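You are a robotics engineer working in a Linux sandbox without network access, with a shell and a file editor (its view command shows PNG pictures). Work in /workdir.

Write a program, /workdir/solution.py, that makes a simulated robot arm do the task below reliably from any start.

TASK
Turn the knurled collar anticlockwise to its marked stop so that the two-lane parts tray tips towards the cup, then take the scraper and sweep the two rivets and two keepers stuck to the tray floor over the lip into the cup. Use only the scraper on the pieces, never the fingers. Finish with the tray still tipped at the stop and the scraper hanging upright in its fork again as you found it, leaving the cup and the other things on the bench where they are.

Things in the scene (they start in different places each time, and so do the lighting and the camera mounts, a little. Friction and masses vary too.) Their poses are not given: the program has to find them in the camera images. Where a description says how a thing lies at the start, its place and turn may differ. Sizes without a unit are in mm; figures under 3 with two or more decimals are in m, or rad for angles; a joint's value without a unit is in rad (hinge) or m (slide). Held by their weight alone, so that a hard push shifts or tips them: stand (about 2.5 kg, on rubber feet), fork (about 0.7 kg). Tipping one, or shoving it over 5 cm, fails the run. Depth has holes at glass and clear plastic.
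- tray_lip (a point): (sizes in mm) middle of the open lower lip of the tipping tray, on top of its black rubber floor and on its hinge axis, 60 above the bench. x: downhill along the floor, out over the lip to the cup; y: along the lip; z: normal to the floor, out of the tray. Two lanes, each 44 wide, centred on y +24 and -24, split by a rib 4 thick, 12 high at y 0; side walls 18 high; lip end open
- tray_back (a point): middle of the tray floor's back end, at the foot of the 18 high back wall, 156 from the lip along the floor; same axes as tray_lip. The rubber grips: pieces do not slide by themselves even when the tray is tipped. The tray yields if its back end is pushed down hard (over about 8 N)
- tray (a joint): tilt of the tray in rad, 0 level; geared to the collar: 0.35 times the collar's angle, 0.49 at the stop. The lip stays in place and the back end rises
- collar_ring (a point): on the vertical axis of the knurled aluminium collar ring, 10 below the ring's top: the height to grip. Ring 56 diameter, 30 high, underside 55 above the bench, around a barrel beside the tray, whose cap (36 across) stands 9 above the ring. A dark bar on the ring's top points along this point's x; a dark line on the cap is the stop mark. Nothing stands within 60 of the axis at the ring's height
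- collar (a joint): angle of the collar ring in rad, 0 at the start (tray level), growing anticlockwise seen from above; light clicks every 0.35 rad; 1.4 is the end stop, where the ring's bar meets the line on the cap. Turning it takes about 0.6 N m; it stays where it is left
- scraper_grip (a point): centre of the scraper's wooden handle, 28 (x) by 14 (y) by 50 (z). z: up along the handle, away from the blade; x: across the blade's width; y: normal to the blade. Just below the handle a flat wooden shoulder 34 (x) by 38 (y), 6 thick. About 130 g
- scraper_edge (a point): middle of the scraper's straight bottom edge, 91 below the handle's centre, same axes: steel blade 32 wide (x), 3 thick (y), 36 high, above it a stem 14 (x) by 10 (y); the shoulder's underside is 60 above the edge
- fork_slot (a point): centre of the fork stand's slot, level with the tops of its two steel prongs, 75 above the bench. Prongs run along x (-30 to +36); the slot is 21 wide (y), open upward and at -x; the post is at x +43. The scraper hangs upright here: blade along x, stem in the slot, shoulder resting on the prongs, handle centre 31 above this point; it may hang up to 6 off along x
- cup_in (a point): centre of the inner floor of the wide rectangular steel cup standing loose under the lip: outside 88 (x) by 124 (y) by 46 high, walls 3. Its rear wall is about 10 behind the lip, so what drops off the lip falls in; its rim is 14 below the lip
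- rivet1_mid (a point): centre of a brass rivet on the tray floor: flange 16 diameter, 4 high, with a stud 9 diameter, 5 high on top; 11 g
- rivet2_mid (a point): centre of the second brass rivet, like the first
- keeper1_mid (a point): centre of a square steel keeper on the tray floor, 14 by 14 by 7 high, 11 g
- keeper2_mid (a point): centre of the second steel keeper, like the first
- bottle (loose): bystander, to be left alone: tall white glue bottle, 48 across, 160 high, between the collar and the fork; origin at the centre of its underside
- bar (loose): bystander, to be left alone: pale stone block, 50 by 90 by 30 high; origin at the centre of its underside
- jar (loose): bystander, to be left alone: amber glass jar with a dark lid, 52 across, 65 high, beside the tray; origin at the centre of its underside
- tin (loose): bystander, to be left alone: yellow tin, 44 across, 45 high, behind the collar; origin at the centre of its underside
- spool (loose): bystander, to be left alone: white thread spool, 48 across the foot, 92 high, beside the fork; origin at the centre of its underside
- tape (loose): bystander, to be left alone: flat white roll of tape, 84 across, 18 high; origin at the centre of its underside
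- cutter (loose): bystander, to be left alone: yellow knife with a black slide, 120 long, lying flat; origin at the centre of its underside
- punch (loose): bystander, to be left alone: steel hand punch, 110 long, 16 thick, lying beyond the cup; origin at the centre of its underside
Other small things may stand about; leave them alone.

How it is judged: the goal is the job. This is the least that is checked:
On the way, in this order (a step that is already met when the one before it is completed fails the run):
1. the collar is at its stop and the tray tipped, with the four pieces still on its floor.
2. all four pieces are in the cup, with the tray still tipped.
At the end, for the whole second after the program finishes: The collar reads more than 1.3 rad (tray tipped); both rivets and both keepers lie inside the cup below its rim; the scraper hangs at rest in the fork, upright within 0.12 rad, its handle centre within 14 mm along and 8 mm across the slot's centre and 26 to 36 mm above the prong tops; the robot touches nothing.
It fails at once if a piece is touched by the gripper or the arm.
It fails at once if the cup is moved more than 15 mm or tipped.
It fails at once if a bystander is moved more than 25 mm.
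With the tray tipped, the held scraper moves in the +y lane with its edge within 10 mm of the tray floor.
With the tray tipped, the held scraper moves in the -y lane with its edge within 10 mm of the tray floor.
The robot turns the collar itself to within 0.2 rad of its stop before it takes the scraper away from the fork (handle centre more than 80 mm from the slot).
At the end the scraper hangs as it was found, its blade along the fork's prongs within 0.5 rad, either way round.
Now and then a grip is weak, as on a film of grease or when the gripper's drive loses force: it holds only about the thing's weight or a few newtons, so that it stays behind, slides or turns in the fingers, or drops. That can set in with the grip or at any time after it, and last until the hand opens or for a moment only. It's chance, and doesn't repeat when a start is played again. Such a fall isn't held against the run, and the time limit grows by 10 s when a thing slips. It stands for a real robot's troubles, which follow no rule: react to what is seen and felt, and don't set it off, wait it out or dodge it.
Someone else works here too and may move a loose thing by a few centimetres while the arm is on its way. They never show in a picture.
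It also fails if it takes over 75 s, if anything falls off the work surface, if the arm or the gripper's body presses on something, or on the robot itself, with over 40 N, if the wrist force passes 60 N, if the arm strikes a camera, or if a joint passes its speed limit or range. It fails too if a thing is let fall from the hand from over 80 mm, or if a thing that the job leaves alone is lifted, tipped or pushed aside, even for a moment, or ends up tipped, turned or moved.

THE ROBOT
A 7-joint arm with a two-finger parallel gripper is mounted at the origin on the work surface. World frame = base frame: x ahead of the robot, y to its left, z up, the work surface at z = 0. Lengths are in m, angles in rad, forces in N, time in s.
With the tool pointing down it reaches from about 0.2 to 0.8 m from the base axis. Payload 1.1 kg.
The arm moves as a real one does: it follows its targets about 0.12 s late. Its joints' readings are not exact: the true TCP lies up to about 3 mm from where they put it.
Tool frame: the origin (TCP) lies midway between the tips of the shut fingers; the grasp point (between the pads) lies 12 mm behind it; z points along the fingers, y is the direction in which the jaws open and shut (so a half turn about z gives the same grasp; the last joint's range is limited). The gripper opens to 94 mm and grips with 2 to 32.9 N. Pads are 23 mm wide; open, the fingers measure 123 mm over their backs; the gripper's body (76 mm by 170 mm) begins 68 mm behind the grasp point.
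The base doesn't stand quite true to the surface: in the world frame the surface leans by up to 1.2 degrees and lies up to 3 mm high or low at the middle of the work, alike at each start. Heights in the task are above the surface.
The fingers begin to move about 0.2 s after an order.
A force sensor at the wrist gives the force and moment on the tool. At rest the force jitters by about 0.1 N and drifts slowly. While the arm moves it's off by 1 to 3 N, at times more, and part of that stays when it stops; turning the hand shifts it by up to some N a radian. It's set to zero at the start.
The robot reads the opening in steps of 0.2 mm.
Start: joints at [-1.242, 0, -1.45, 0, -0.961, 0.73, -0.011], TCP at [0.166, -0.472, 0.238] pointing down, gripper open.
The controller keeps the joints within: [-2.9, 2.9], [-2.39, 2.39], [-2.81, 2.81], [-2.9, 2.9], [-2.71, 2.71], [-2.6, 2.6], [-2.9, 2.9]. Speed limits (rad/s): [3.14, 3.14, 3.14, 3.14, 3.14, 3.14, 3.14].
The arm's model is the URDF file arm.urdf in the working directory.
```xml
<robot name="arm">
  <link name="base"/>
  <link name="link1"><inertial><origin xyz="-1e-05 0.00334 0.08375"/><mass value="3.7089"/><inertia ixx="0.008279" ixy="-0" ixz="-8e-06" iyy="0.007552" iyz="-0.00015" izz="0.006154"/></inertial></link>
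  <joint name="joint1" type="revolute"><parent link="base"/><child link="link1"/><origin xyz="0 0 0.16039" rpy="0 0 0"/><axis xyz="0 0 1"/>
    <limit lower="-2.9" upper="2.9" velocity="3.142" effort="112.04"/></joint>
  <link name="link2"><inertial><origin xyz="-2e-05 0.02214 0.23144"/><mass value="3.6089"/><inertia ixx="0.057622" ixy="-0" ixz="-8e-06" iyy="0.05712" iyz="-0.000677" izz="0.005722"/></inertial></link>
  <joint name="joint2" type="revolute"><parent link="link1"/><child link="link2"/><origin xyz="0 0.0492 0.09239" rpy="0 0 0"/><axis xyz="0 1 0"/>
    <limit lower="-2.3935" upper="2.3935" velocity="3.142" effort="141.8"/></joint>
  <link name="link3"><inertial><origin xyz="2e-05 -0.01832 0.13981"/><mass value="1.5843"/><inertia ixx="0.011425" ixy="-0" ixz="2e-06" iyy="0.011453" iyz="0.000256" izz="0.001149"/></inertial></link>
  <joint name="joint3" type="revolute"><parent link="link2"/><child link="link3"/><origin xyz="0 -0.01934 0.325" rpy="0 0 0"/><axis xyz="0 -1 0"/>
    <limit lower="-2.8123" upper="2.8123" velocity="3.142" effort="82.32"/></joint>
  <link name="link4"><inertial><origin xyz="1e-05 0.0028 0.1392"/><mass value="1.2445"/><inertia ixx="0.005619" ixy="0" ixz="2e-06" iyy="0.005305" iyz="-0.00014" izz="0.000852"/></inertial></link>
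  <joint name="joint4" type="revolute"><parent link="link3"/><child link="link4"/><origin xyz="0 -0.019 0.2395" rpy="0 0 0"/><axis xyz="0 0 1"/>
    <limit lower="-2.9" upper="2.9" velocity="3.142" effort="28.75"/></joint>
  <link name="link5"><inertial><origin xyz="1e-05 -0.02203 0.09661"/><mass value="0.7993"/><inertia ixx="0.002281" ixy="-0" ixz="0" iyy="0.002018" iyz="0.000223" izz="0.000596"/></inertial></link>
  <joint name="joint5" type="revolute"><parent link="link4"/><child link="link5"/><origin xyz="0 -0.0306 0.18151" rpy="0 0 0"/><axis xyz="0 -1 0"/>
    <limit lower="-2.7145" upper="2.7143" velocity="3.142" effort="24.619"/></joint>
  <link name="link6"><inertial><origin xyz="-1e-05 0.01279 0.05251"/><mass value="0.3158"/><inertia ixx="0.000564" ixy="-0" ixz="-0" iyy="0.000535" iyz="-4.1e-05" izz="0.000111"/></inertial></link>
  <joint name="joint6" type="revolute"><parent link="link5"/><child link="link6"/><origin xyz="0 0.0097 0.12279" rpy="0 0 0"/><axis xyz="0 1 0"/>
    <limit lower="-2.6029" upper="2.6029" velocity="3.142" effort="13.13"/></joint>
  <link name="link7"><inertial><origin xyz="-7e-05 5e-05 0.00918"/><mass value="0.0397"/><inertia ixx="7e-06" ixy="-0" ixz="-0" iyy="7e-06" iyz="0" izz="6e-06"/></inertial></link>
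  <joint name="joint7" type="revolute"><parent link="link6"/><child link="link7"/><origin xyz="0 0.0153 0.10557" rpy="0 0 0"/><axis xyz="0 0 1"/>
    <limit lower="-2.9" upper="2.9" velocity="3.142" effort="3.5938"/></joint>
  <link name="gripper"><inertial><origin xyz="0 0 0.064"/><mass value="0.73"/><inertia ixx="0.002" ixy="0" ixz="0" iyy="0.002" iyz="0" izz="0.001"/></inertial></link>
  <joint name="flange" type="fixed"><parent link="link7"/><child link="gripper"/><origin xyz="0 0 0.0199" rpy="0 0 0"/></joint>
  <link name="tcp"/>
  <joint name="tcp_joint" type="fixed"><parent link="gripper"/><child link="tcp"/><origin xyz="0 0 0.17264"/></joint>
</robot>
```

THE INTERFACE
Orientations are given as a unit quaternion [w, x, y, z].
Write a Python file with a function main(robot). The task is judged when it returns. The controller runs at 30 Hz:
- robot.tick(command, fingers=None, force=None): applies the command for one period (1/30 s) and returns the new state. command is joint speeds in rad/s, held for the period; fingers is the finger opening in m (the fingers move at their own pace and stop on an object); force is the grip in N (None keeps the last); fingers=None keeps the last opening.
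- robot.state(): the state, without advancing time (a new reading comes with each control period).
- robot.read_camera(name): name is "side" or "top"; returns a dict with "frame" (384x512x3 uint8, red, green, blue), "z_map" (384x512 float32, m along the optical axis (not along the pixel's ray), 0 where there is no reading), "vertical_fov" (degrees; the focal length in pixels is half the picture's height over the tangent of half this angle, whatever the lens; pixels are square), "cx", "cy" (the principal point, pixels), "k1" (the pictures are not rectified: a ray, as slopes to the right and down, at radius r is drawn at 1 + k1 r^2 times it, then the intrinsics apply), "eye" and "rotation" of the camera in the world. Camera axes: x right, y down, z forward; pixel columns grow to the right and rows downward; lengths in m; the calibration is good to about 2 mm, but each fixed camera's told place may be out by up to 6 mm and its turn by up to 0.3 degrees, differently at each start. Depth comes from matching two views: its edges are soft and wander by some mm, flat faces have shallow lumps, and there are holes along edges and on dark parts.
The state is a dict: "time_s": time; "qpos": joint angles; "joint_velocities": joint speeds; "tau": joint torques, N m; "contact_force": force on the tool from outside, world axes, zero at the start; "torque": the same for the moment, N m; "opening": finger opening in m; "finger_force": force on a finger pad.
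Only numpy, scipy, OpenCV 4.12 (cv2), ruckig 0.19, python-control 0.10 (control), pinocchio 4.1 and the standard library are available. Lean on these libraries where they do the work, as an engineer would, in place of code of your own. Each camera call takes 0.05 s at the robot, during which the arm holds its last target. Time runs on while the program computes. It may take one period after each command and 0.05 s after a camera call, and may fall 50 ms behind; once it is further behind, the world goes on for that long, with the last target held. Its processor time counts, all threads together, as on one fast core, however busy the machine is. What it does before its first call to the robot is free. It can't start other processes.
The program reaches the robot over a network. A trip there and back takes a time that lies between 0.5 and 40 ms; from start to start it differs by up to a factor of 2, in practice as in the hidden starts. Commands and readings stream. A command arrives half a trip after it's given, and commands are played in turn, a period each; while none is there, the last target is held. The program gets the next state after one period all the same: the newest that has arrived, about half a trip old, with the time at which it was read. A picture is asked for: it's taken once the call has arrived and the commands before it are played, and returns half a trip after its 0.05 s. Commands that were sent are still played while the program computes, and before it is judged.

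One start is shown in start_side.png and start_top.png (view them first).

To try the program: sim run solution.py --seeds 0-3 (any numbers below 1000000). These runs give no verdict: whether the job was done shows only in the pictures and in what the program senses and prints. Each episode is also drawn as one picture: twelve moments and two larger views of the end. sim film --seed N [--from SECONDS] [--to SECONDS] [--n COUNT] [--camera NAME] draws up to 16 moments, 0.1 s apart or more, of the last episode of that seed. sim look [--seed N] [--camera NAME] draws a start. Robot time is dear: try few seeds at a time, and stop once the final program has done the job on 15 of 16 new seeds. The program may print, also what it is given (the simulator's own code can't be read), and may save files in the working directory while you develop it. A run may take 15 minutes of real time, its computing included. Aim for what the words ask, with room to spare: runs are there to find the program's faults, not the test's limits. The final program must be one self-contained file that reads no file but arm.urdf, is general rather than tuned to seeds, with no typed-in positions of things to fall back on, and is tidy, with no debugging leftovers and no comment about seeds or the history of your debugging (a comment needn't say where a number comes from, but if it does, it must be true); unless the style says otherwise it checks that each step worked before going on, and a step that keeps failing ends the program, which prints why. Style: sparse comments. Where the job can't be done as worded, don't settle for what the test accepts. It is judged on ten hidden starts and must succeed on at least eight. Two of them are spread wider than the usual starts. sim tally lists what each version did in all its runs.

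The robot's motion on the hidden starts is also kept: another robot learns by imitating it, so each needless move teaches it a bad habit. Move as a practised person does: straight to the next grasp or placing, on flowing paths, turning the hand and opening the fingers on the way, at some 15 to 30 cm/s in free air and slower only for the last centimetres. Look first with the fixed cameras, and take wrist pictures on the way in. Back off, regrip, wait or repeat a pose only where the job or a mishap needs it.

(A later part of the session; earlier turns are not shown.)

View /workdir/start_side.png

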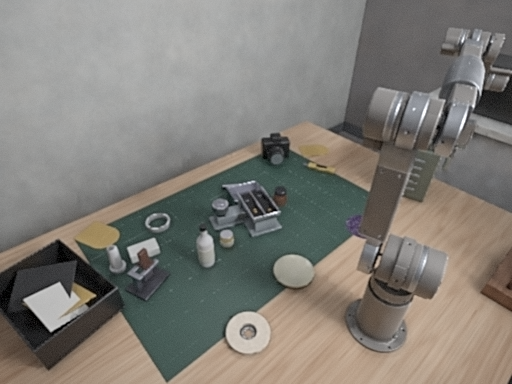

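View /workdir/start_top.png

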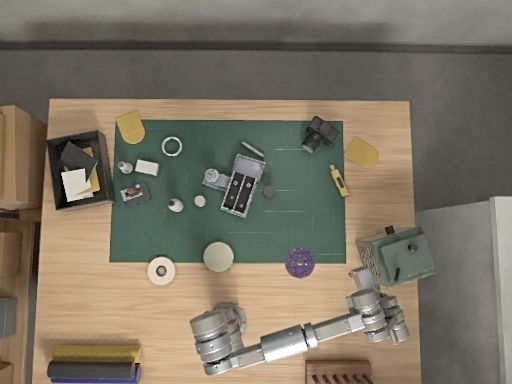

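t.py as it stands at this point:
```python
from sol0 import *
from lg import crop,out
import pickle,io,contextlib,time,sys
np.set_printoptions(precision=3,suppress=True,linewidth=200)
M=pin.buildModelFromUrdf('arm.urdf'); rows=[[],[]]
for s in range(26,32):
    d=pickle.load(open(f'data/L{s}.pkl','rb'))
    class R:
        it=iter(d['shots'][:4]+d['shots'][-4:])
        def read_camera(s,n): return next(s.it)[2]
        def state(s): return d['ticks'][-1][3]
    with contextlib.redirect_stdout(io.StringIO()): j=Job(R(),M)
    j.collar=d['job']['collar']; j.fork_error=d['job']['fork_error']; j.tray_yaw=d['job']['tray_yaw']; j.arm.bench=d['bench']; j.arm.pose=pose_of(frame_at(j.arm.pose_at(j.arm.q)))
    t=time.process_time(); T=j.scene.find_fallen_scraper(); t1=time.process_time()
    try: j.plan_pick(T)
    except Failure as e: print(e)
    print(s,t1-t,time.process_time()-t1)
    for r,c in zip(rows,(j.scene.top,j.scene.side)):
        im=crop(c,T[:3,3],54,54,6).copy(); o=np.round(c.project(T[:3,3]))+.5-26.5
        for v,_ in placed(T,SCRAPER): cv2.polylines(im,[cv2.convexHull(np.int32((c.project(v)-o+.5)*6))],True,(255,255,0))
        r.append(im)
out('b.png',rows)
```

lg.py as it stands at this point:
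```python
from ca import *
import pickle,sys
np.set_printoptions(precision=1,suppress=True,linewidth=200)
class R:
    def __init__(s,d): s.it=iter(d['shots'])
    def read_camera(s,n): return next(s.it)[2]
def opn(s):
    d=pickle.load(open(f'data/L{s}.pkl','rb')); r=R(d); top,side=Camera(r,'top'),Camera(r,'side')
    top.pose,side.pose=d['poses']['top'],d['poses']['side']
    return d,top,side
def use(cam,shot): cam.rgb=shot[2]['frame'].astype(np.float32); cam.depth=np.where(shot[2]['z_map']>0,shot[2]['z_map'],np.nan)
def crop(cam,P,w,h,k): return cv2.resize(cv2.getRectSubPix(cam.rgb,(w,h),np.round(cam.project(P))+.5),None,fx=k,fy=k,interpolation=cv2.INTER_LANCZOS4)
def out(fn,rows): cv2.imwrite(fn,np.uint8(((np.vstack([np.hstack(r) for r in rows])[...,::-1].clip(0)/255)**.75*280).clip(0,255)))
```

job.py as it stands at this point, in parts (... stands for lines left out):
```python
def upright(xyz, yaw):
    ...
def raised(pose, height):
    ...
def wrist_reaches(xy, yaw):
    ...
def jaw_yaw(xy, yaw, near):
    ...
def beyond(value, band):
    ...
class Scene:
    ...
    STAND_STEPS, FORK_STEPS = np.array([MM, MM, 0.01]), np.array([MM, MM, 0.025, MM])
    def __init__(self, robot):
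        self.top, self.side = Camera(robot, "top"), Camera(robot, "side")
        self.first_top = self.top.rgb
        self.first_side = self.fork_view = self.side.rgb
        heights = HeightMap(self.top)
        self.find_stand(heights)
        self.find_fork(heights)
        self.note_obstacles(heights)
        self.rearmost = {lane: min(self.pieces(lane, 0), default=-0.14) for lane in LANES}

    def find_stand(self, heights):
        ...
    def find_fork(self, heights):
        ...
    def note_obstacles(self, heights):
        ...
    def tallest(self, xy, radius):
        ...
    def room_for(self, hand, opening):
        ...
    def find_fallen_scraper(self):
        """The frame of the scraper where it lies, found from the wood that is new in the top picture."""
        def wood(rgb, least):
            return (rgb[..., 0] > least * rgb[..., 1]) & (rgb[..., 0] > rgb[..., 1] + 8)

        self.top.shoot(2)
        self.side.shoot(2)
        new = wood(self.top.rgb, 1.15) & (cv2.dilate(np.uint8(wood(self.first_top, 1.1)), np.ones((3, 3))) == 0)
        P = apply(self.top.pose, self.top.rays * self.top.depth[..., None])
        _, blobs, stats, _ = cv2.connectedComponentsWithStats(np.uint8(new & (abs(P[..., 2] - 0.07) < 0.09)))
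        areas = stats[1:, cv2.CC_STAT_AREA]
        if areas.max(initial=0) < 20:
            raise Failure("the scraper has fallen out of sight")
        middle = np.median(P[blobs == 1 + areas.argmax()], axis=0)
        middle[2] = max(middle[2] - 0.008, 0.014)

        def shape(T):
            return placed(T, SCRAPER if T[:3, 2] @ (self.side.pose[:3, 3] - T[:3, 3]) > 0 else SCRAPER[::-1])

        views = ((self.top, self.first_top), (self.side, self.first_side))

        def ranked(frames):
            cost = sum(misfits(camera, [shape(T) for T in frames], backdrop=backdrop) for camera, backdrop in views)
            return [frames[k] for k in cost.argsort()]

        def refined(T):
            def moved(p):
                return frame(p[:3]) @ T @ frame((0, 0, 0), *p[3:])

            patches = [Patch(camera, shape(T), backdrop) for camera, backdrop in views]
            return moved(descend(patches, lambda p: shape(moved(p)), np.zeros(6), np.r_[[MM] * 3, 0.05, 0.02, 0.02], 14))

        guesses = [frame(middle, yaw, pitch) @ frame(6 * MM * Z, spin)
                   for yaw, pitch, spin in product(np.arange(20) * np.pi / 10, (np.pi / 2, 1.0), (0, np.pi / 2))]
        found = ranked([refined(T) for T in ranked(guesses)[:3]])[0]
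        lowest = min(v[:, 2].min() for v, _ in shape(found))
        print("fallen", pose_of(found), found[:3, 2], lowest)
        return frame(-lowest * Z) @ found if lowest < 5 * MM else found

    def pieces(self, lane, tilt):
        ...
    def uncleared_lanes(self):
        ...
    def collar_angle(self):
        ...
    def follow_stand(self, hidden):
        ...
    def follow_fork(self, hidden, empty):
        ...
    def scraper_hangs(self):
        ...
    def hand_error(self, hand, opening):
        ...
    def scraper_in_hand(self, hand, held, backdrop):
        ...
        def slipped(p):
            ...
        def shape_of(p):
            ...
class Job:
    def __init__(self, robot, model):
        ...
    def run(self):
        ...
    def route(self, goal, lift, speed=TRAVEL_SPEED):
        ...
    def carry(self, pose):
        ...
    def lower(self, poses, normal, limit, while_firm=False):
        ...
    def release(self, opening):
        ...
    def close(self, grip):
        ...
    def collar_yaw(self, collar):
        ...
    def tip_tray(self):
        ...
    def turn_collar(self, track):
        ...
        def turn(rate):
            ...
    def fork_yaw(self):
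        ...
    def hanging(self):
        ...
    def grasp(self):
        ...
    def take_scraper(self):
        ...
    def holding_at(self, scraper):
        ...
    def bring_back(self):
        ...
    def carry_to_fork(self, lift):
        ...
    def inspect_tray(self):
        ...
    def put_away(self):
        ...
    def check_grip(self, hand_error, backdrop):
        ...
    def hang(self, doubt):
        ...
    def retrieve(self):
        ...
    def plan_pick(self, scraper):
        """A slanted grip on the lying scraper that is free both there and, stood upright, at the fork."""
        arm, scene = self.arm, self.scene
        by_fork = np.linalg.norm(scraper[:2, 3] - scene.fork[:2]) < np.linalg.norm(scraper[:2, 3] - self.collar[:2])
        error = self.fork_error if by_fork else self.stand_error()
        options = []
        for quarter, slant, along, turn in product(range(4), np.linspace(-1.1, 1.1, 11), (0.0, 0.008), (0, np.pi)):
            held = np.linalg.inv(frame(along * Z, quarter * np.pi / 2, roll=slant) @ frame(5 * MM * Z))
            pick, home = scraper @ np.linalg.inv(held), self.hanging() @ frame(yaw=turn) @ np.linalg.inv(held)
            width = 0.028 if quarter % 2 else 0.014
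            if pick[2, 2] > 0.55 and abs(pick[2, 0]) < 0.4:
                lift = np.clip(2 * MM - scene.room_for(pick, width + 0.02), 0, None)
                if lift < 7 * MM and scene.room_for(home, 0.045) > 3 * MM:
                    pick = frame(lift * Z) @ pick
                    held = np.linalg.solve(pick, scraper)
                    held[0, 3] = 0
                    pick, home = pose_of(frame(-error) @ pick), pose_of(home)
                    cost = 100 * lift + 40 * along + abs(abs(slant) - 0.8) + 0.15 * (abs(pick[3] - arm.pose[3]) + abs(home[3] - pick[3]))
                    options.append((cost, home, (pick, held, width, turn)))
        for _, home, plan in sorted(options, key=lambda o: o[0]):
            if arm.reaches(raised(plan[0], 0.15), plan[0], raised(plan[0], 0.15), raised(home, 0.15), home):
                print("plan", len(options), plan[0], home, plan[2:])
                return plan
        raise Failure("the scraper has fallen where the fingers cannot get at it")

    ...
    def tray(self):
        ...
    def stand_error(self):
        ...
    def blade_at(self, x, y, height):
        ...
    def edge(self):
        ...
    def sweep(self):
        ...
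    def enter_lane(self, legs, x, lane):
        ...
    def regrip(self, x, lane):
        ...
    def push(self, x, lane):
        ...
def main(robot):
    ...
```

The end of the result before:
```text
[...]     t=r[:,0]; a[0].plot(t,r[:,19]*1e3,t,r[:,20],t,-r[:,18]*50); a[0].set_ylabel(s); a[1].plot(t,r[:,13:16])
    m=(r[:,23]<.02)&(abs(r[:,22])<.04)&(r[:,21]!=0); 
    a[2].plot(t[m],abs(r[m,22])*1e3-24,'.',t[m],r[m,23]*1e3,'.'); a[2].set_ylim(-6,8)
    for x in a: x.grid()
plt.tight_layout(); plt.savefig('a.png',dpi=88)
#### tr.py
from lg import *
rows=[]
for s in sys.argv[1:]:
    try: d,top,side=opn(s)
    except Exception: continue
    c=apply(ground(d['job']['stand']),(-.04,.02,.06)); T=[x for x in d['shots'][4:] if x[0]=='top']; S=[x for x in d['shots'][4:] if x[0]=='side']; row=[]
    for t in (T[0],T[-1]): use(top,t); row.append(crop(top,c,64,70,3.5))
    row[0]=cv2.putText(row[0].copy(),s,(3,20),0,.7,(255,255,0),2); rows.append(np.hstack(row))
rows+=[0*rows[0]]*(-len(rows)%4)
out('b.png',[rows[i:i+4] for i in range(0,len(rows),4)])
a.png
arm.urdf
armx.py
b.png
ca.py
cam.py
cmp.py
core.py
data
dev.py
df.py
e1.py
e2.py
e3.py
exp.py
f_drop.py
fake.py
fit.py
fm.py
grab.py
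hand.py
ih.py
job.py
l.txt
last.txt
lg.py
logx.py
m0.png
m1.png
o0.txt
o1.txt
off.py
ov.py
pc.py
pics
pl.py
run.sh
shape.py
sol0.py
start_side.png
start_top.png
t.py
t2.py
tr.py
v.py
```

```bash
cd /workdir && python - <<'E'
s=open('job.py').read()
s=s.replace("""        self.first_top = self.top.rgb
""","""        self.first_top, self.first_depth = self.top.rgb, self.top.depth
""")
s=s.replace("""        P = apply(self.top.pose, self.top.rays * self.top.depth[..., None])
        _, blobs, stats, _ = cv2.connectedComponentsWithStats(np.uint8(new & (abs(P[..., 2] - 0.07) < 0.09)))
""","""        P = apply(self.top.pose, self.top.rays * self.top.depth[..., None])
        uncovered = cv2.dilate(np.uint8(self.top.depth - self.first_depth > 0.1), np.ones((11, 11))) > 0
        nearby = np.linalg.norm(P[..., :2] - (self.fork[:2] + self.stand[:2]) / 2, axis=-1) < 0.35
        _, blobs, stats, _ = cv2.connectedComponentsWithStats(np.uint8(new & nearby & ~uncovered & (P[..., 2] < 0.16)))
""")
open('job.py','w').write(s)
E
cat core.py armx.py job.py > sol0.py; python t.py
```

View /workdir/b.png

```text
fallen [ 0.47  -0.073  0.062  4.552  1.261  2.339] [-0.605  0.768 -0.212] 0.04584936864511392
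the scraper has fallen where the fingers cannot get at it
26 0.644053739 0.017019075000000106
Traceback (most recent call last):
  File "/workdir/t.py", line 14, in <module>
    t=time.process_time(); T=j.scene.find_fallen_scraper(); t1=time.process_time()
                             ~~~~~~~~~~~~~~~~~~~~~~~~~~~^^
  File "/workdir/sol0.py", line 568, in find_fallen_scraper
    raise Failure("the scraper has fallen out of sight")
sol0.Failure: the scraper has fallen out of sight
```

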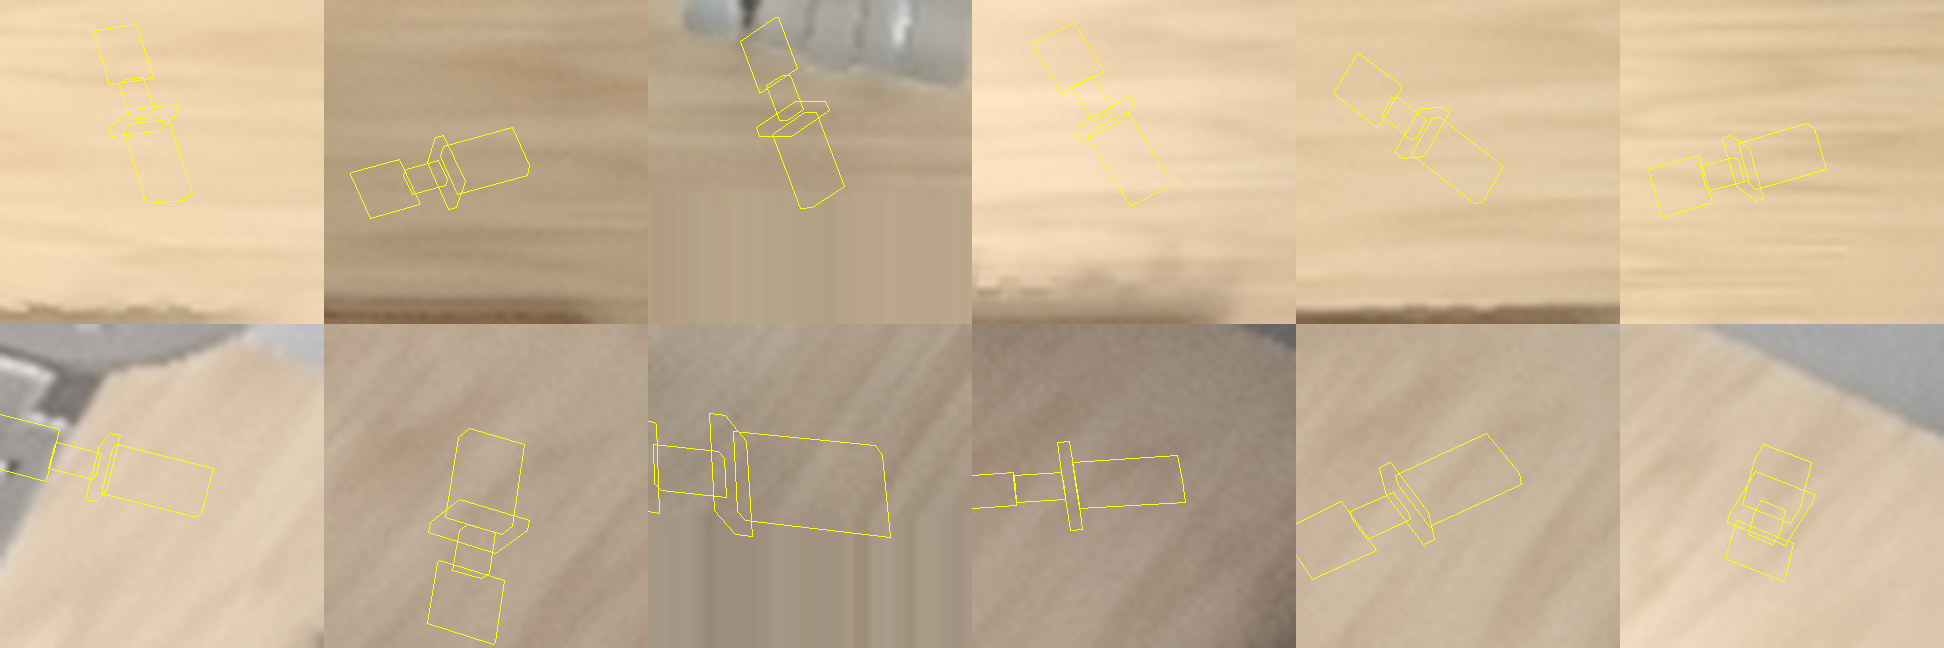

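```bash
cd /workdir && cat > t3.py <<'E'
from lg import *
rows=[[],[],[]]
for s in range(26,32):
    d,top,side=opn(s); first=top.rgb.copy(); fd=top.depth.copy()
    T=[x for x in d['shots'][4:] if x[0]=='top']; use(top,T[-1])
    c=np.r_[(d['job']['stand'][:2]+d['job']['fork'][:2])/2,0]
    now=crop(top,c,160,160,2); rows[0].append(now)
    rgb=top.rgb; top.rgb=128+2*(rgb-first); rows[1].append(crop(top,c,160,160,2))
    r=rgb[...,0]/(rgb[...,2]+5); top.rgb=np.dstack([(r-1)*200]*3).astype(np.float32); rows[2].append(crop(top,c,160,160,2))
    top.rgb=first; print(s, top.colours(apply(ground(d['job']['fork']),[[[d['job']['fork'][3],0,.131],[d['job']['fork'][3],.014,.081],[-.1,0,0]]])))
out('b.png',rows)
E
python t3.py
```

View /workdir/b.png

```text
26 [[[110.6  94.2  84.7]
  [ 94.4  82.3  75.5]
  [ 88.8 116.3 102.4]]]
27 [[[106.5  88.8  79.3]
  [107.9  91.   82.2]
  [ 65.   85.   75. ]]]
28 [[[89.  74.3 65.5]
  [65.7 53.  45.7]
  [73.5 94.4 83.8]]]
29 [[[104.2  87.6  78.5]
  [ 88.8  76.4  69.3]
  [ 82.9 112.1  97.4]]]
30 [[[136.4 113.7 102.6]
  [195.8 185.  178.2]
  [ 86.9 112.9  98.9]]]
31 [[[108.4  88.7  78.3]
  [117.3 105.1  99.8]
  [ 74.4 100.9  87.7]]]
```

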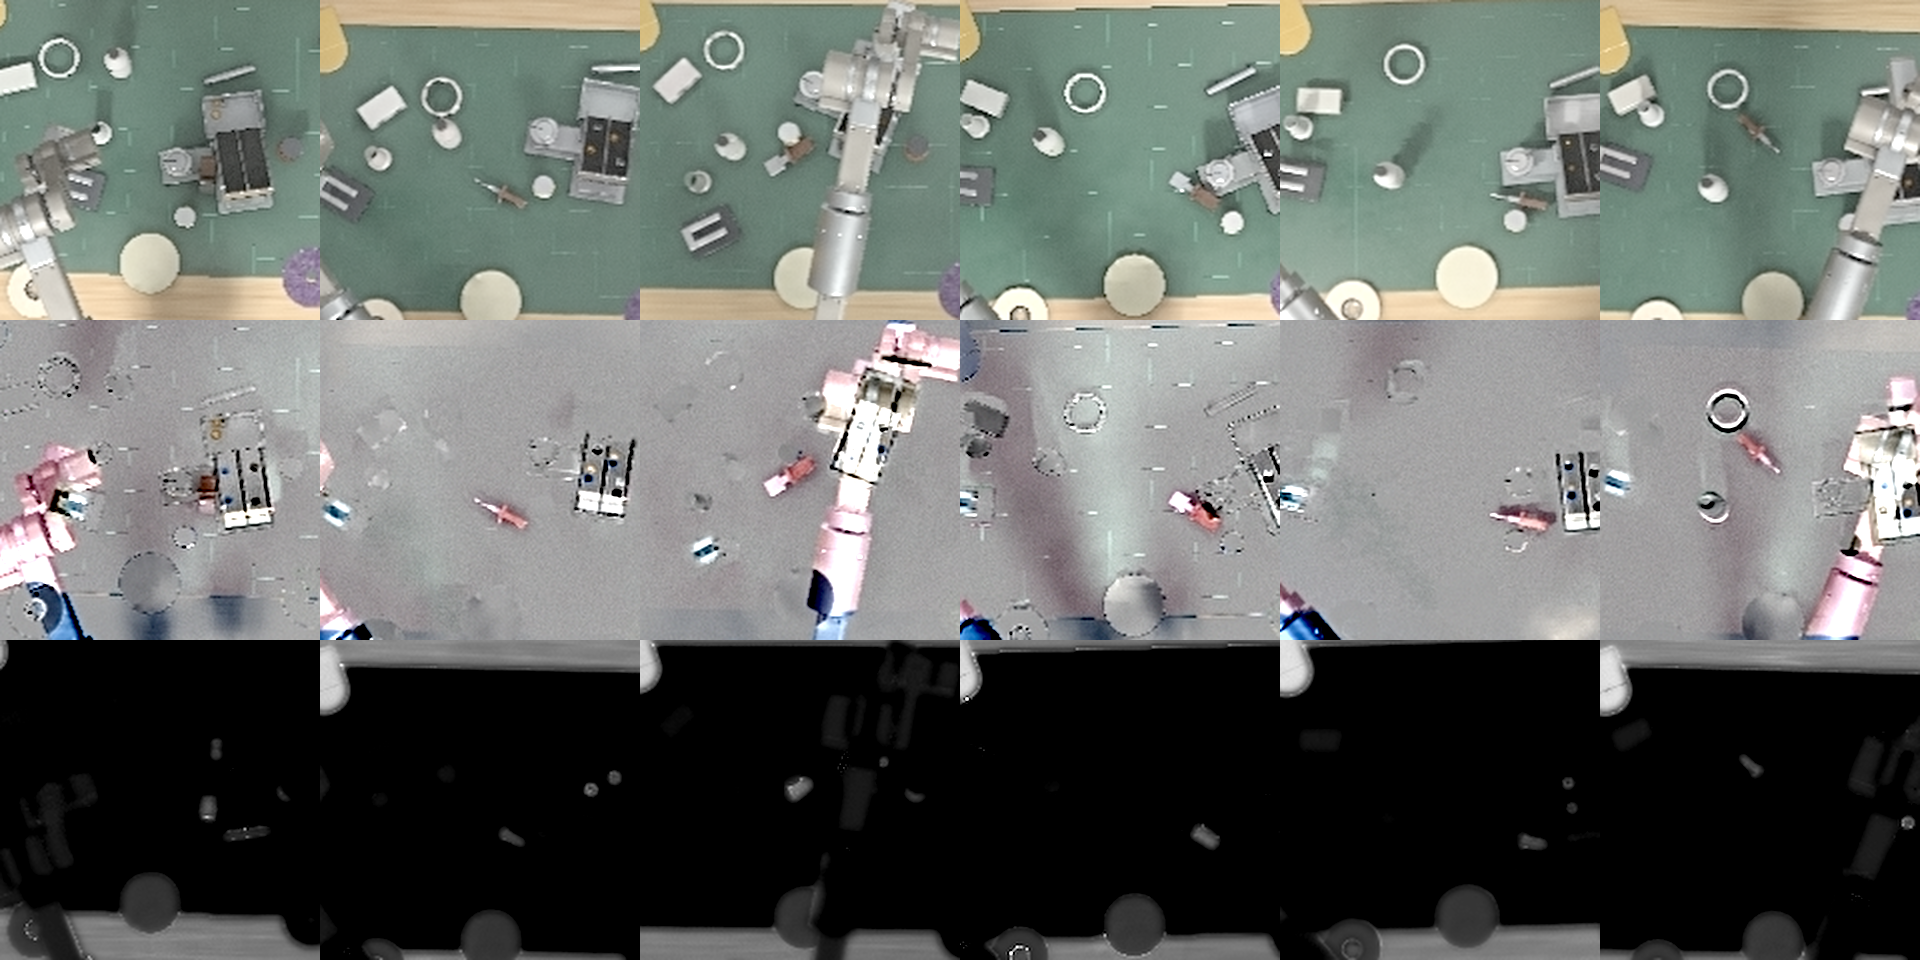

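```bash
cd /workdir && python - <<'E'
s=open('job.py').read()
s=s.replace("""        def wood(rgb, least):
            return (rgb[..., 0] > least * rgb[..., 1]) & (rgb[..., 0] > rgb[..., 1] + 8)
""","""        def wood(rgb):
            red, green, blue = rgb.transpose(2, 0, 1)
            return (red > 1.06 * green + 2) & (green - blue < red - green + 3)
""")
s=s.replace("wood(self.top.rgb, 1.15) & (cv2.dilate(np.uint8(wood(self.first_top, 1.1))","wood(self.top.rgb) & (cv2.dilate(np.uint8(wood(self.first_top))")
s=s.replace("""        if areas.max(initial=0) < 20:""","""        print("areas", np.sort(areas)[-4:])
        if areas.max(initial=0) < 15:""")
open('job.py','w').write(s)
E
cat core.py armx.py job.py > sol0.py; python t.py
```

View /workdir/b.png

```text
areas [ 1 75]
fallen [ 0.468 -0.071  0.058  0.409  1.056 -2.009] [-0.699  0.684 -0.209] 0.039504918659052556
the scraper has fallen where the fingers cannot get at it
26 0.689369704 0.007221663000000156
areas [ 2  2  2 27]
fallen [ 0.469  0.003  0.017 -0.453 -0.048  1.53 ] [-0.439 -0.897  0.04 ] -0.0025157957710708403
plan 20 [ 0.469 -0.002  0.024  2.688  0.048 -0.65 ] [ 0.472  0.358  0.109  2.623 -0.     0.88 ] (0.014, 3.141592653589793)
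27 0.6533892899999998 0.03946840500000004
areas [ 2 72]
fallen [ 0.535  0.05   0.029 -0.741  1.28   0.277] [ 0.495 -0.824  0.276] 0.0007088234170041507
the scraper has fallen where the fingers cannot get at it
28 0.6491447300000002 0.03013981099999974
areas [78]
fallen [ 0.431 -0.111  0.026  4.047  1.309 -0.048] [-0.558 -0.789  0.259] -0.0004008064907622365
the scraper has fallen where the fingers cannot get at it
29 0.6666449270000001 0.02511713999999987
areas [47]
fallen [ 0.421 -0.103  0.016 -0.208 -0.255  1.533] [-0.215 -0.976  0.036] -0.0059421139450173514
the scraper has fallen where the fingers cannot get at it
30 0.6613185550000003 0.022193499000000116
areas [20 24]
fallen [ 0.624  0.094  0.017  2.892  1.416 -1.185] [-0.589 -0.806  0.058] -0.005778096434567528
plan 18 [ 0.625  0.089  0.027  2.502 -0.143 -0.632] [0.53  0.361 0.113 4.402 0.    0.88 ] (0.028, 3.141592653589793)
31 0.654666132 0.041791936000000085
```

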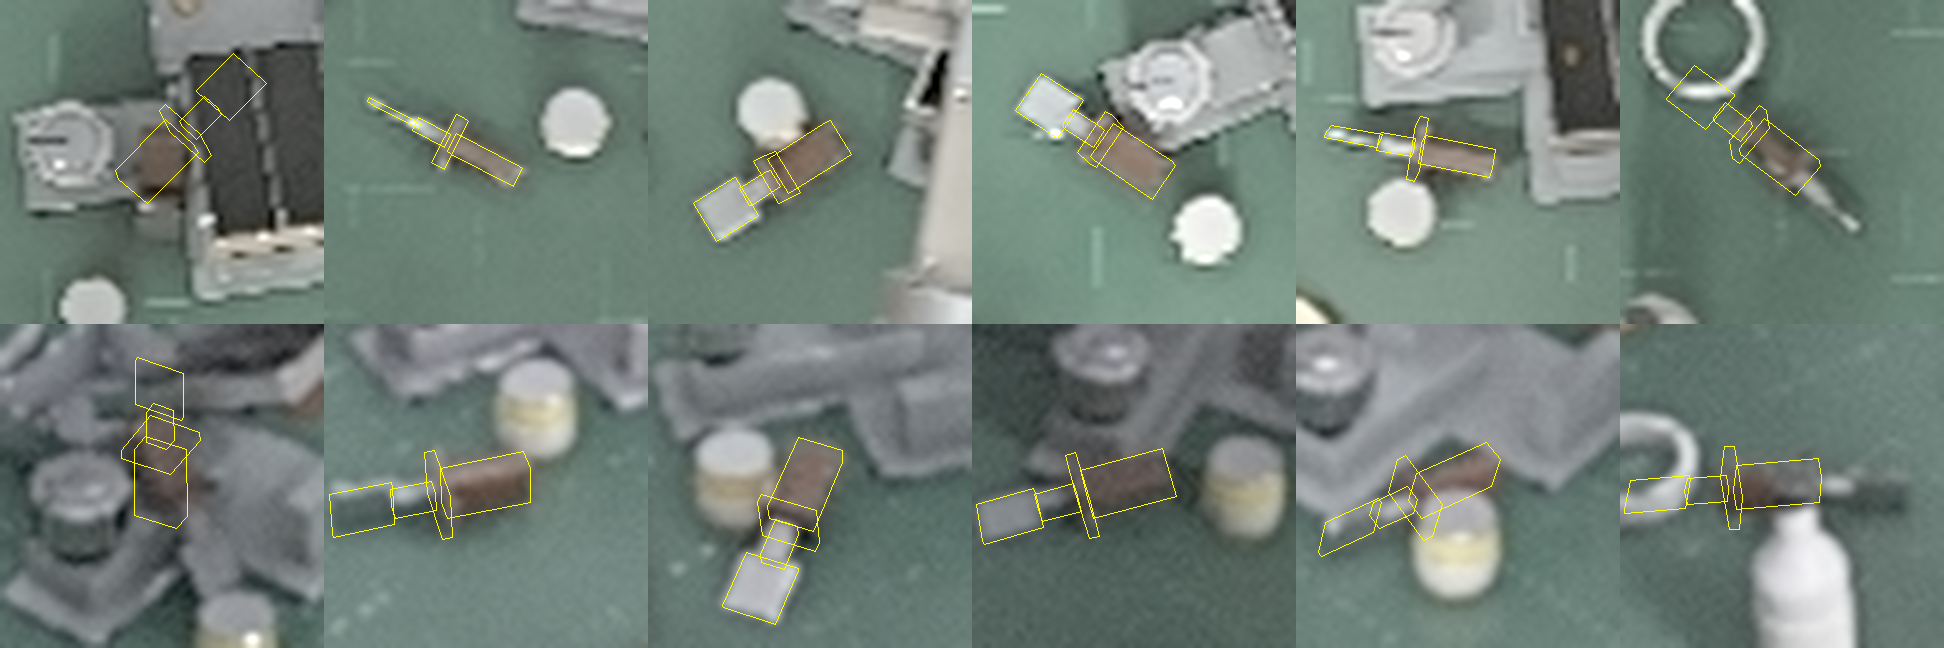

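```bash
cd /workdir && python - <<'E'
s=open('job.py').read()
s=s.replace("""        _, blobs, stats, _ = cv2.connectedComponentsWithStats(np.uint8(new & nearby & ~uncovered & (P[..., 2] < 0.16)))
        areas = stats[1:, cv2.CC_STAT_AREA]
        print("areas", np.sort(areas)[-4:])
        if areas.max(initial=0) < 15:
            raise Failure("the scraper has fallen out of sight")
        middle = np.median(P[blobs == 1 + areas.argmax()], axis=0)
""","""        new &= nearby & ~uncovered & (P[..., 2] < 0.16)
        blobs = cv2.connectedComponents(cv2.dilate(np.uint8(new), np.ones((5, 5))))[1][new]
        areas = np.bincount(blobs, minlength=1)
        if areas.max() < 15:
            raise Failure("the scraper has fallen out of sight")
        middle = P[new][blobs == areas.argmax()].mean(0)
""")
s=s.replace("""        found = ranked([refined(T) for T in ranked(guesses)[:3]])[0]
""","""        guesses = ranked(guesses)
        opposed = [T for T in guesses if T[:2, 2] @ guesses[0][:2, 2] < 0]
        found = ranked([refined(T) for T in guesses[:2] + opposed[:2]])[0]
""")
s=s.replace("np.linspace(-1.1, 1.1, 11)","np.linspace(-1.3, 1.3, 13)")
open('job.py','w').write(s)
E
cat core.py armx.py job.py > sol0.py; python t.py
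```

View /workdir/b.png

```text
fallen [ 0.47  -0.074  0.057 -0.178  1.133 -1.432] [0.299 0.952 0.059] 0.030915280362371015
the scraper has fallen where the fingers cannot get at it
26 0.778304491 0.008477253000000129
fallen [ 0.469  0.003  0.017 -0.452 -0.042  1.533] [-0.438 -0.898  0.038] -0.002631719156606139
plan 28 [ 0.469 -0.002  0.023  2.689  0.042 -0.666] [0.472 0.358 0.109 2.623 0.    0.867] (0.014, 3.141592653589793)
27 0.7792133790000002 0.05219593999999983
fallen [ 0.536  0.05   0.028 -0.729  1.287  0.285] [ 0.5   -0.823  0.268] 0.00020220921392807845
the scraper has fallen where the fingers cannot get at it
28 0.7934591950000001 0.03699361400000001
fallen [ 0.431 -0.111  0.026  4.195  1.306  0.094] [-0.557 -0.789  0.261] -0.0006499200219634398
the scraper has fallen where the fingers cannot get at it
29 0.7059427329999997 0.030478682000000035
fallen [ 0.427 -0.102  0.024  3.109  0.597  1.888] [ 0.206  0.944 -0.258] 0.0022525191463637836
the scraper has fallen where the fingers cannot get at it
30 0.8007200269999997 0.00876876400000004
fallen [ 0.625  0.095  0.017  2.862  1.396 -1.21 ] [-0.593 -0.803  0.062] -0.006607316415990116
plan 24 [ 0.625  0.09   0.027  2.496 -0.164 -0.642] [0.53  0.361 0.113 4.402 0.    0.867] (0.028, 3.141592653589793)
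31 0.8491402259999994 0.055210221999999476
```

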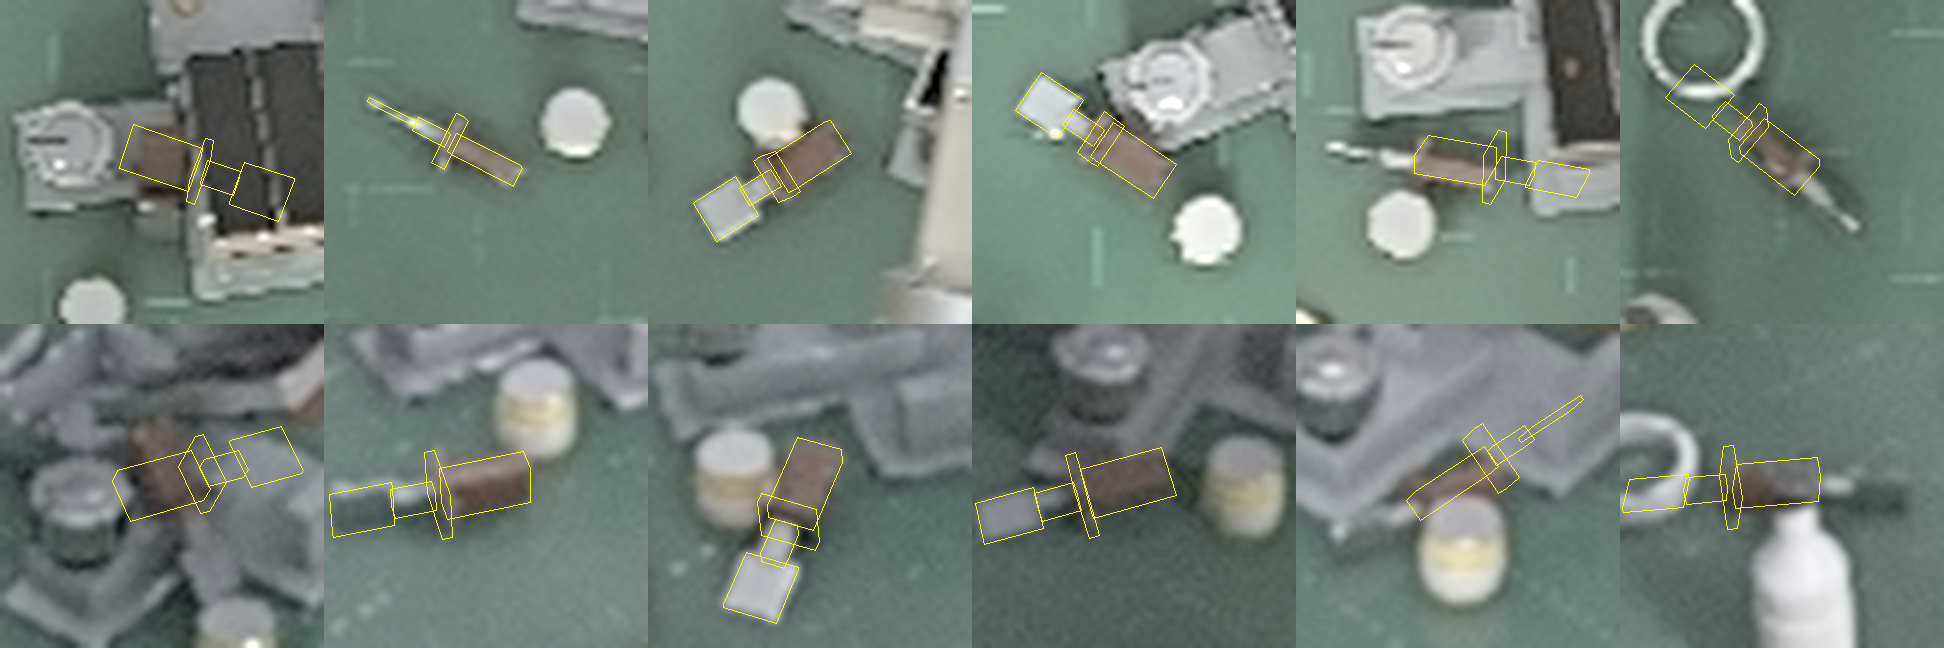

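```bash
cd /workdir && python - <<'E'
s=open('job.py').read()
a=s.index("        guesses = [frame(middle, yaw, pitch)"); b=s.index("        lowest = min(")
s=s[:a]+"""        found = []
        for spin, pitch in ((0, 1.3), (np.pi / 2, 1.55)):  # flat, or on its edge
            guesses = ranked([frame(middle, yaw, pitch) @ frame(4 * MM * Z, spin) for yaw in np.arange(36) * np.pi / 18])
            opposed = [T for T in guesses if T[:2, 2] @ guesses[0][:2, 2] < 0]
            found += [refined(guesses[0]), refined(opposed[0])]
        blades = [(T, apply(T, -0.075 * Z)) for T in ranked(found)]
        found = min(blades, key=lambda b: self.tallest(b[1], 0.008) > b[1][2] - 0.004 > -1)[0]
"""+s[b:]
s=s.replace("self.tallest(b[1], 0.008) > b[1][2] - 0.004 > -1","self.tallest(b[1], 0.008) > max(b[1][2] - 0.008, 0)")
open('job.py','w').write(s)
E
cat core.py armx.py job.py > sol0.py; python t.py
```

View /workdir/b.png

```text
fallen [ 0.472 -0.079  0.072  0.072  0.973  0.32 ] [ 0.805 -0.258  0.535] 0.01960609153733304
the scraper has fallen where the fingers cannot get at it
26 0.705663 0.047123048
fallen [ 0.469  0.003  0.017 -0.455 -0.034  1.532] [-0.44  -0.897  0.038] -0.002662967239983643
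plan 28 [ 0.469 -0.002  0.023  2.687  0.034 -0.666] [0.472 0.358 0.109 2.623 0.    0.867] (0.014, 3.141592653589793)
27 0.7190801069999999 0.04871288800000029
fallen [ 0.536  0.05   0.027 -0.772  1.305  0.243] [ 0.503 -0.826  0.255] 5.969414582235669e-05
the scraper has fallen where the fingers cannot get at it
28 0.7158301050000002 0.03468825299999967
fallen [ 0.431 -0.11   0.026  4.083  1.303 -0.009] [-0.56  -0.785  0.265] -0.00016218079823923648
the scraper has fallen where the fingers cannot get at it
29 0.6624302129999995 0.028510371000000312
fallen [ 0.42  -0.104  0.019 -0.202 -0.222  1.484] [-0.218 -0.972  0.085] -0.004713363671632848
the scraper has fallen where the fingers cannot get at it
30 0.7194475160000007 0.027476461000000008
fallen [0.632 0.104 0.015 2.401 0.059 1.558] [0.674 0.738 0.012] -0.0037111581135775614
plan 26 [0.636 0.104 0.022 2.401 0.059 0.692] [ 0.533  0.357  0.113  2.832 -0.    -0.867] (0.014, 0)
31 0.7244845910000004 0.050488958999999944
```

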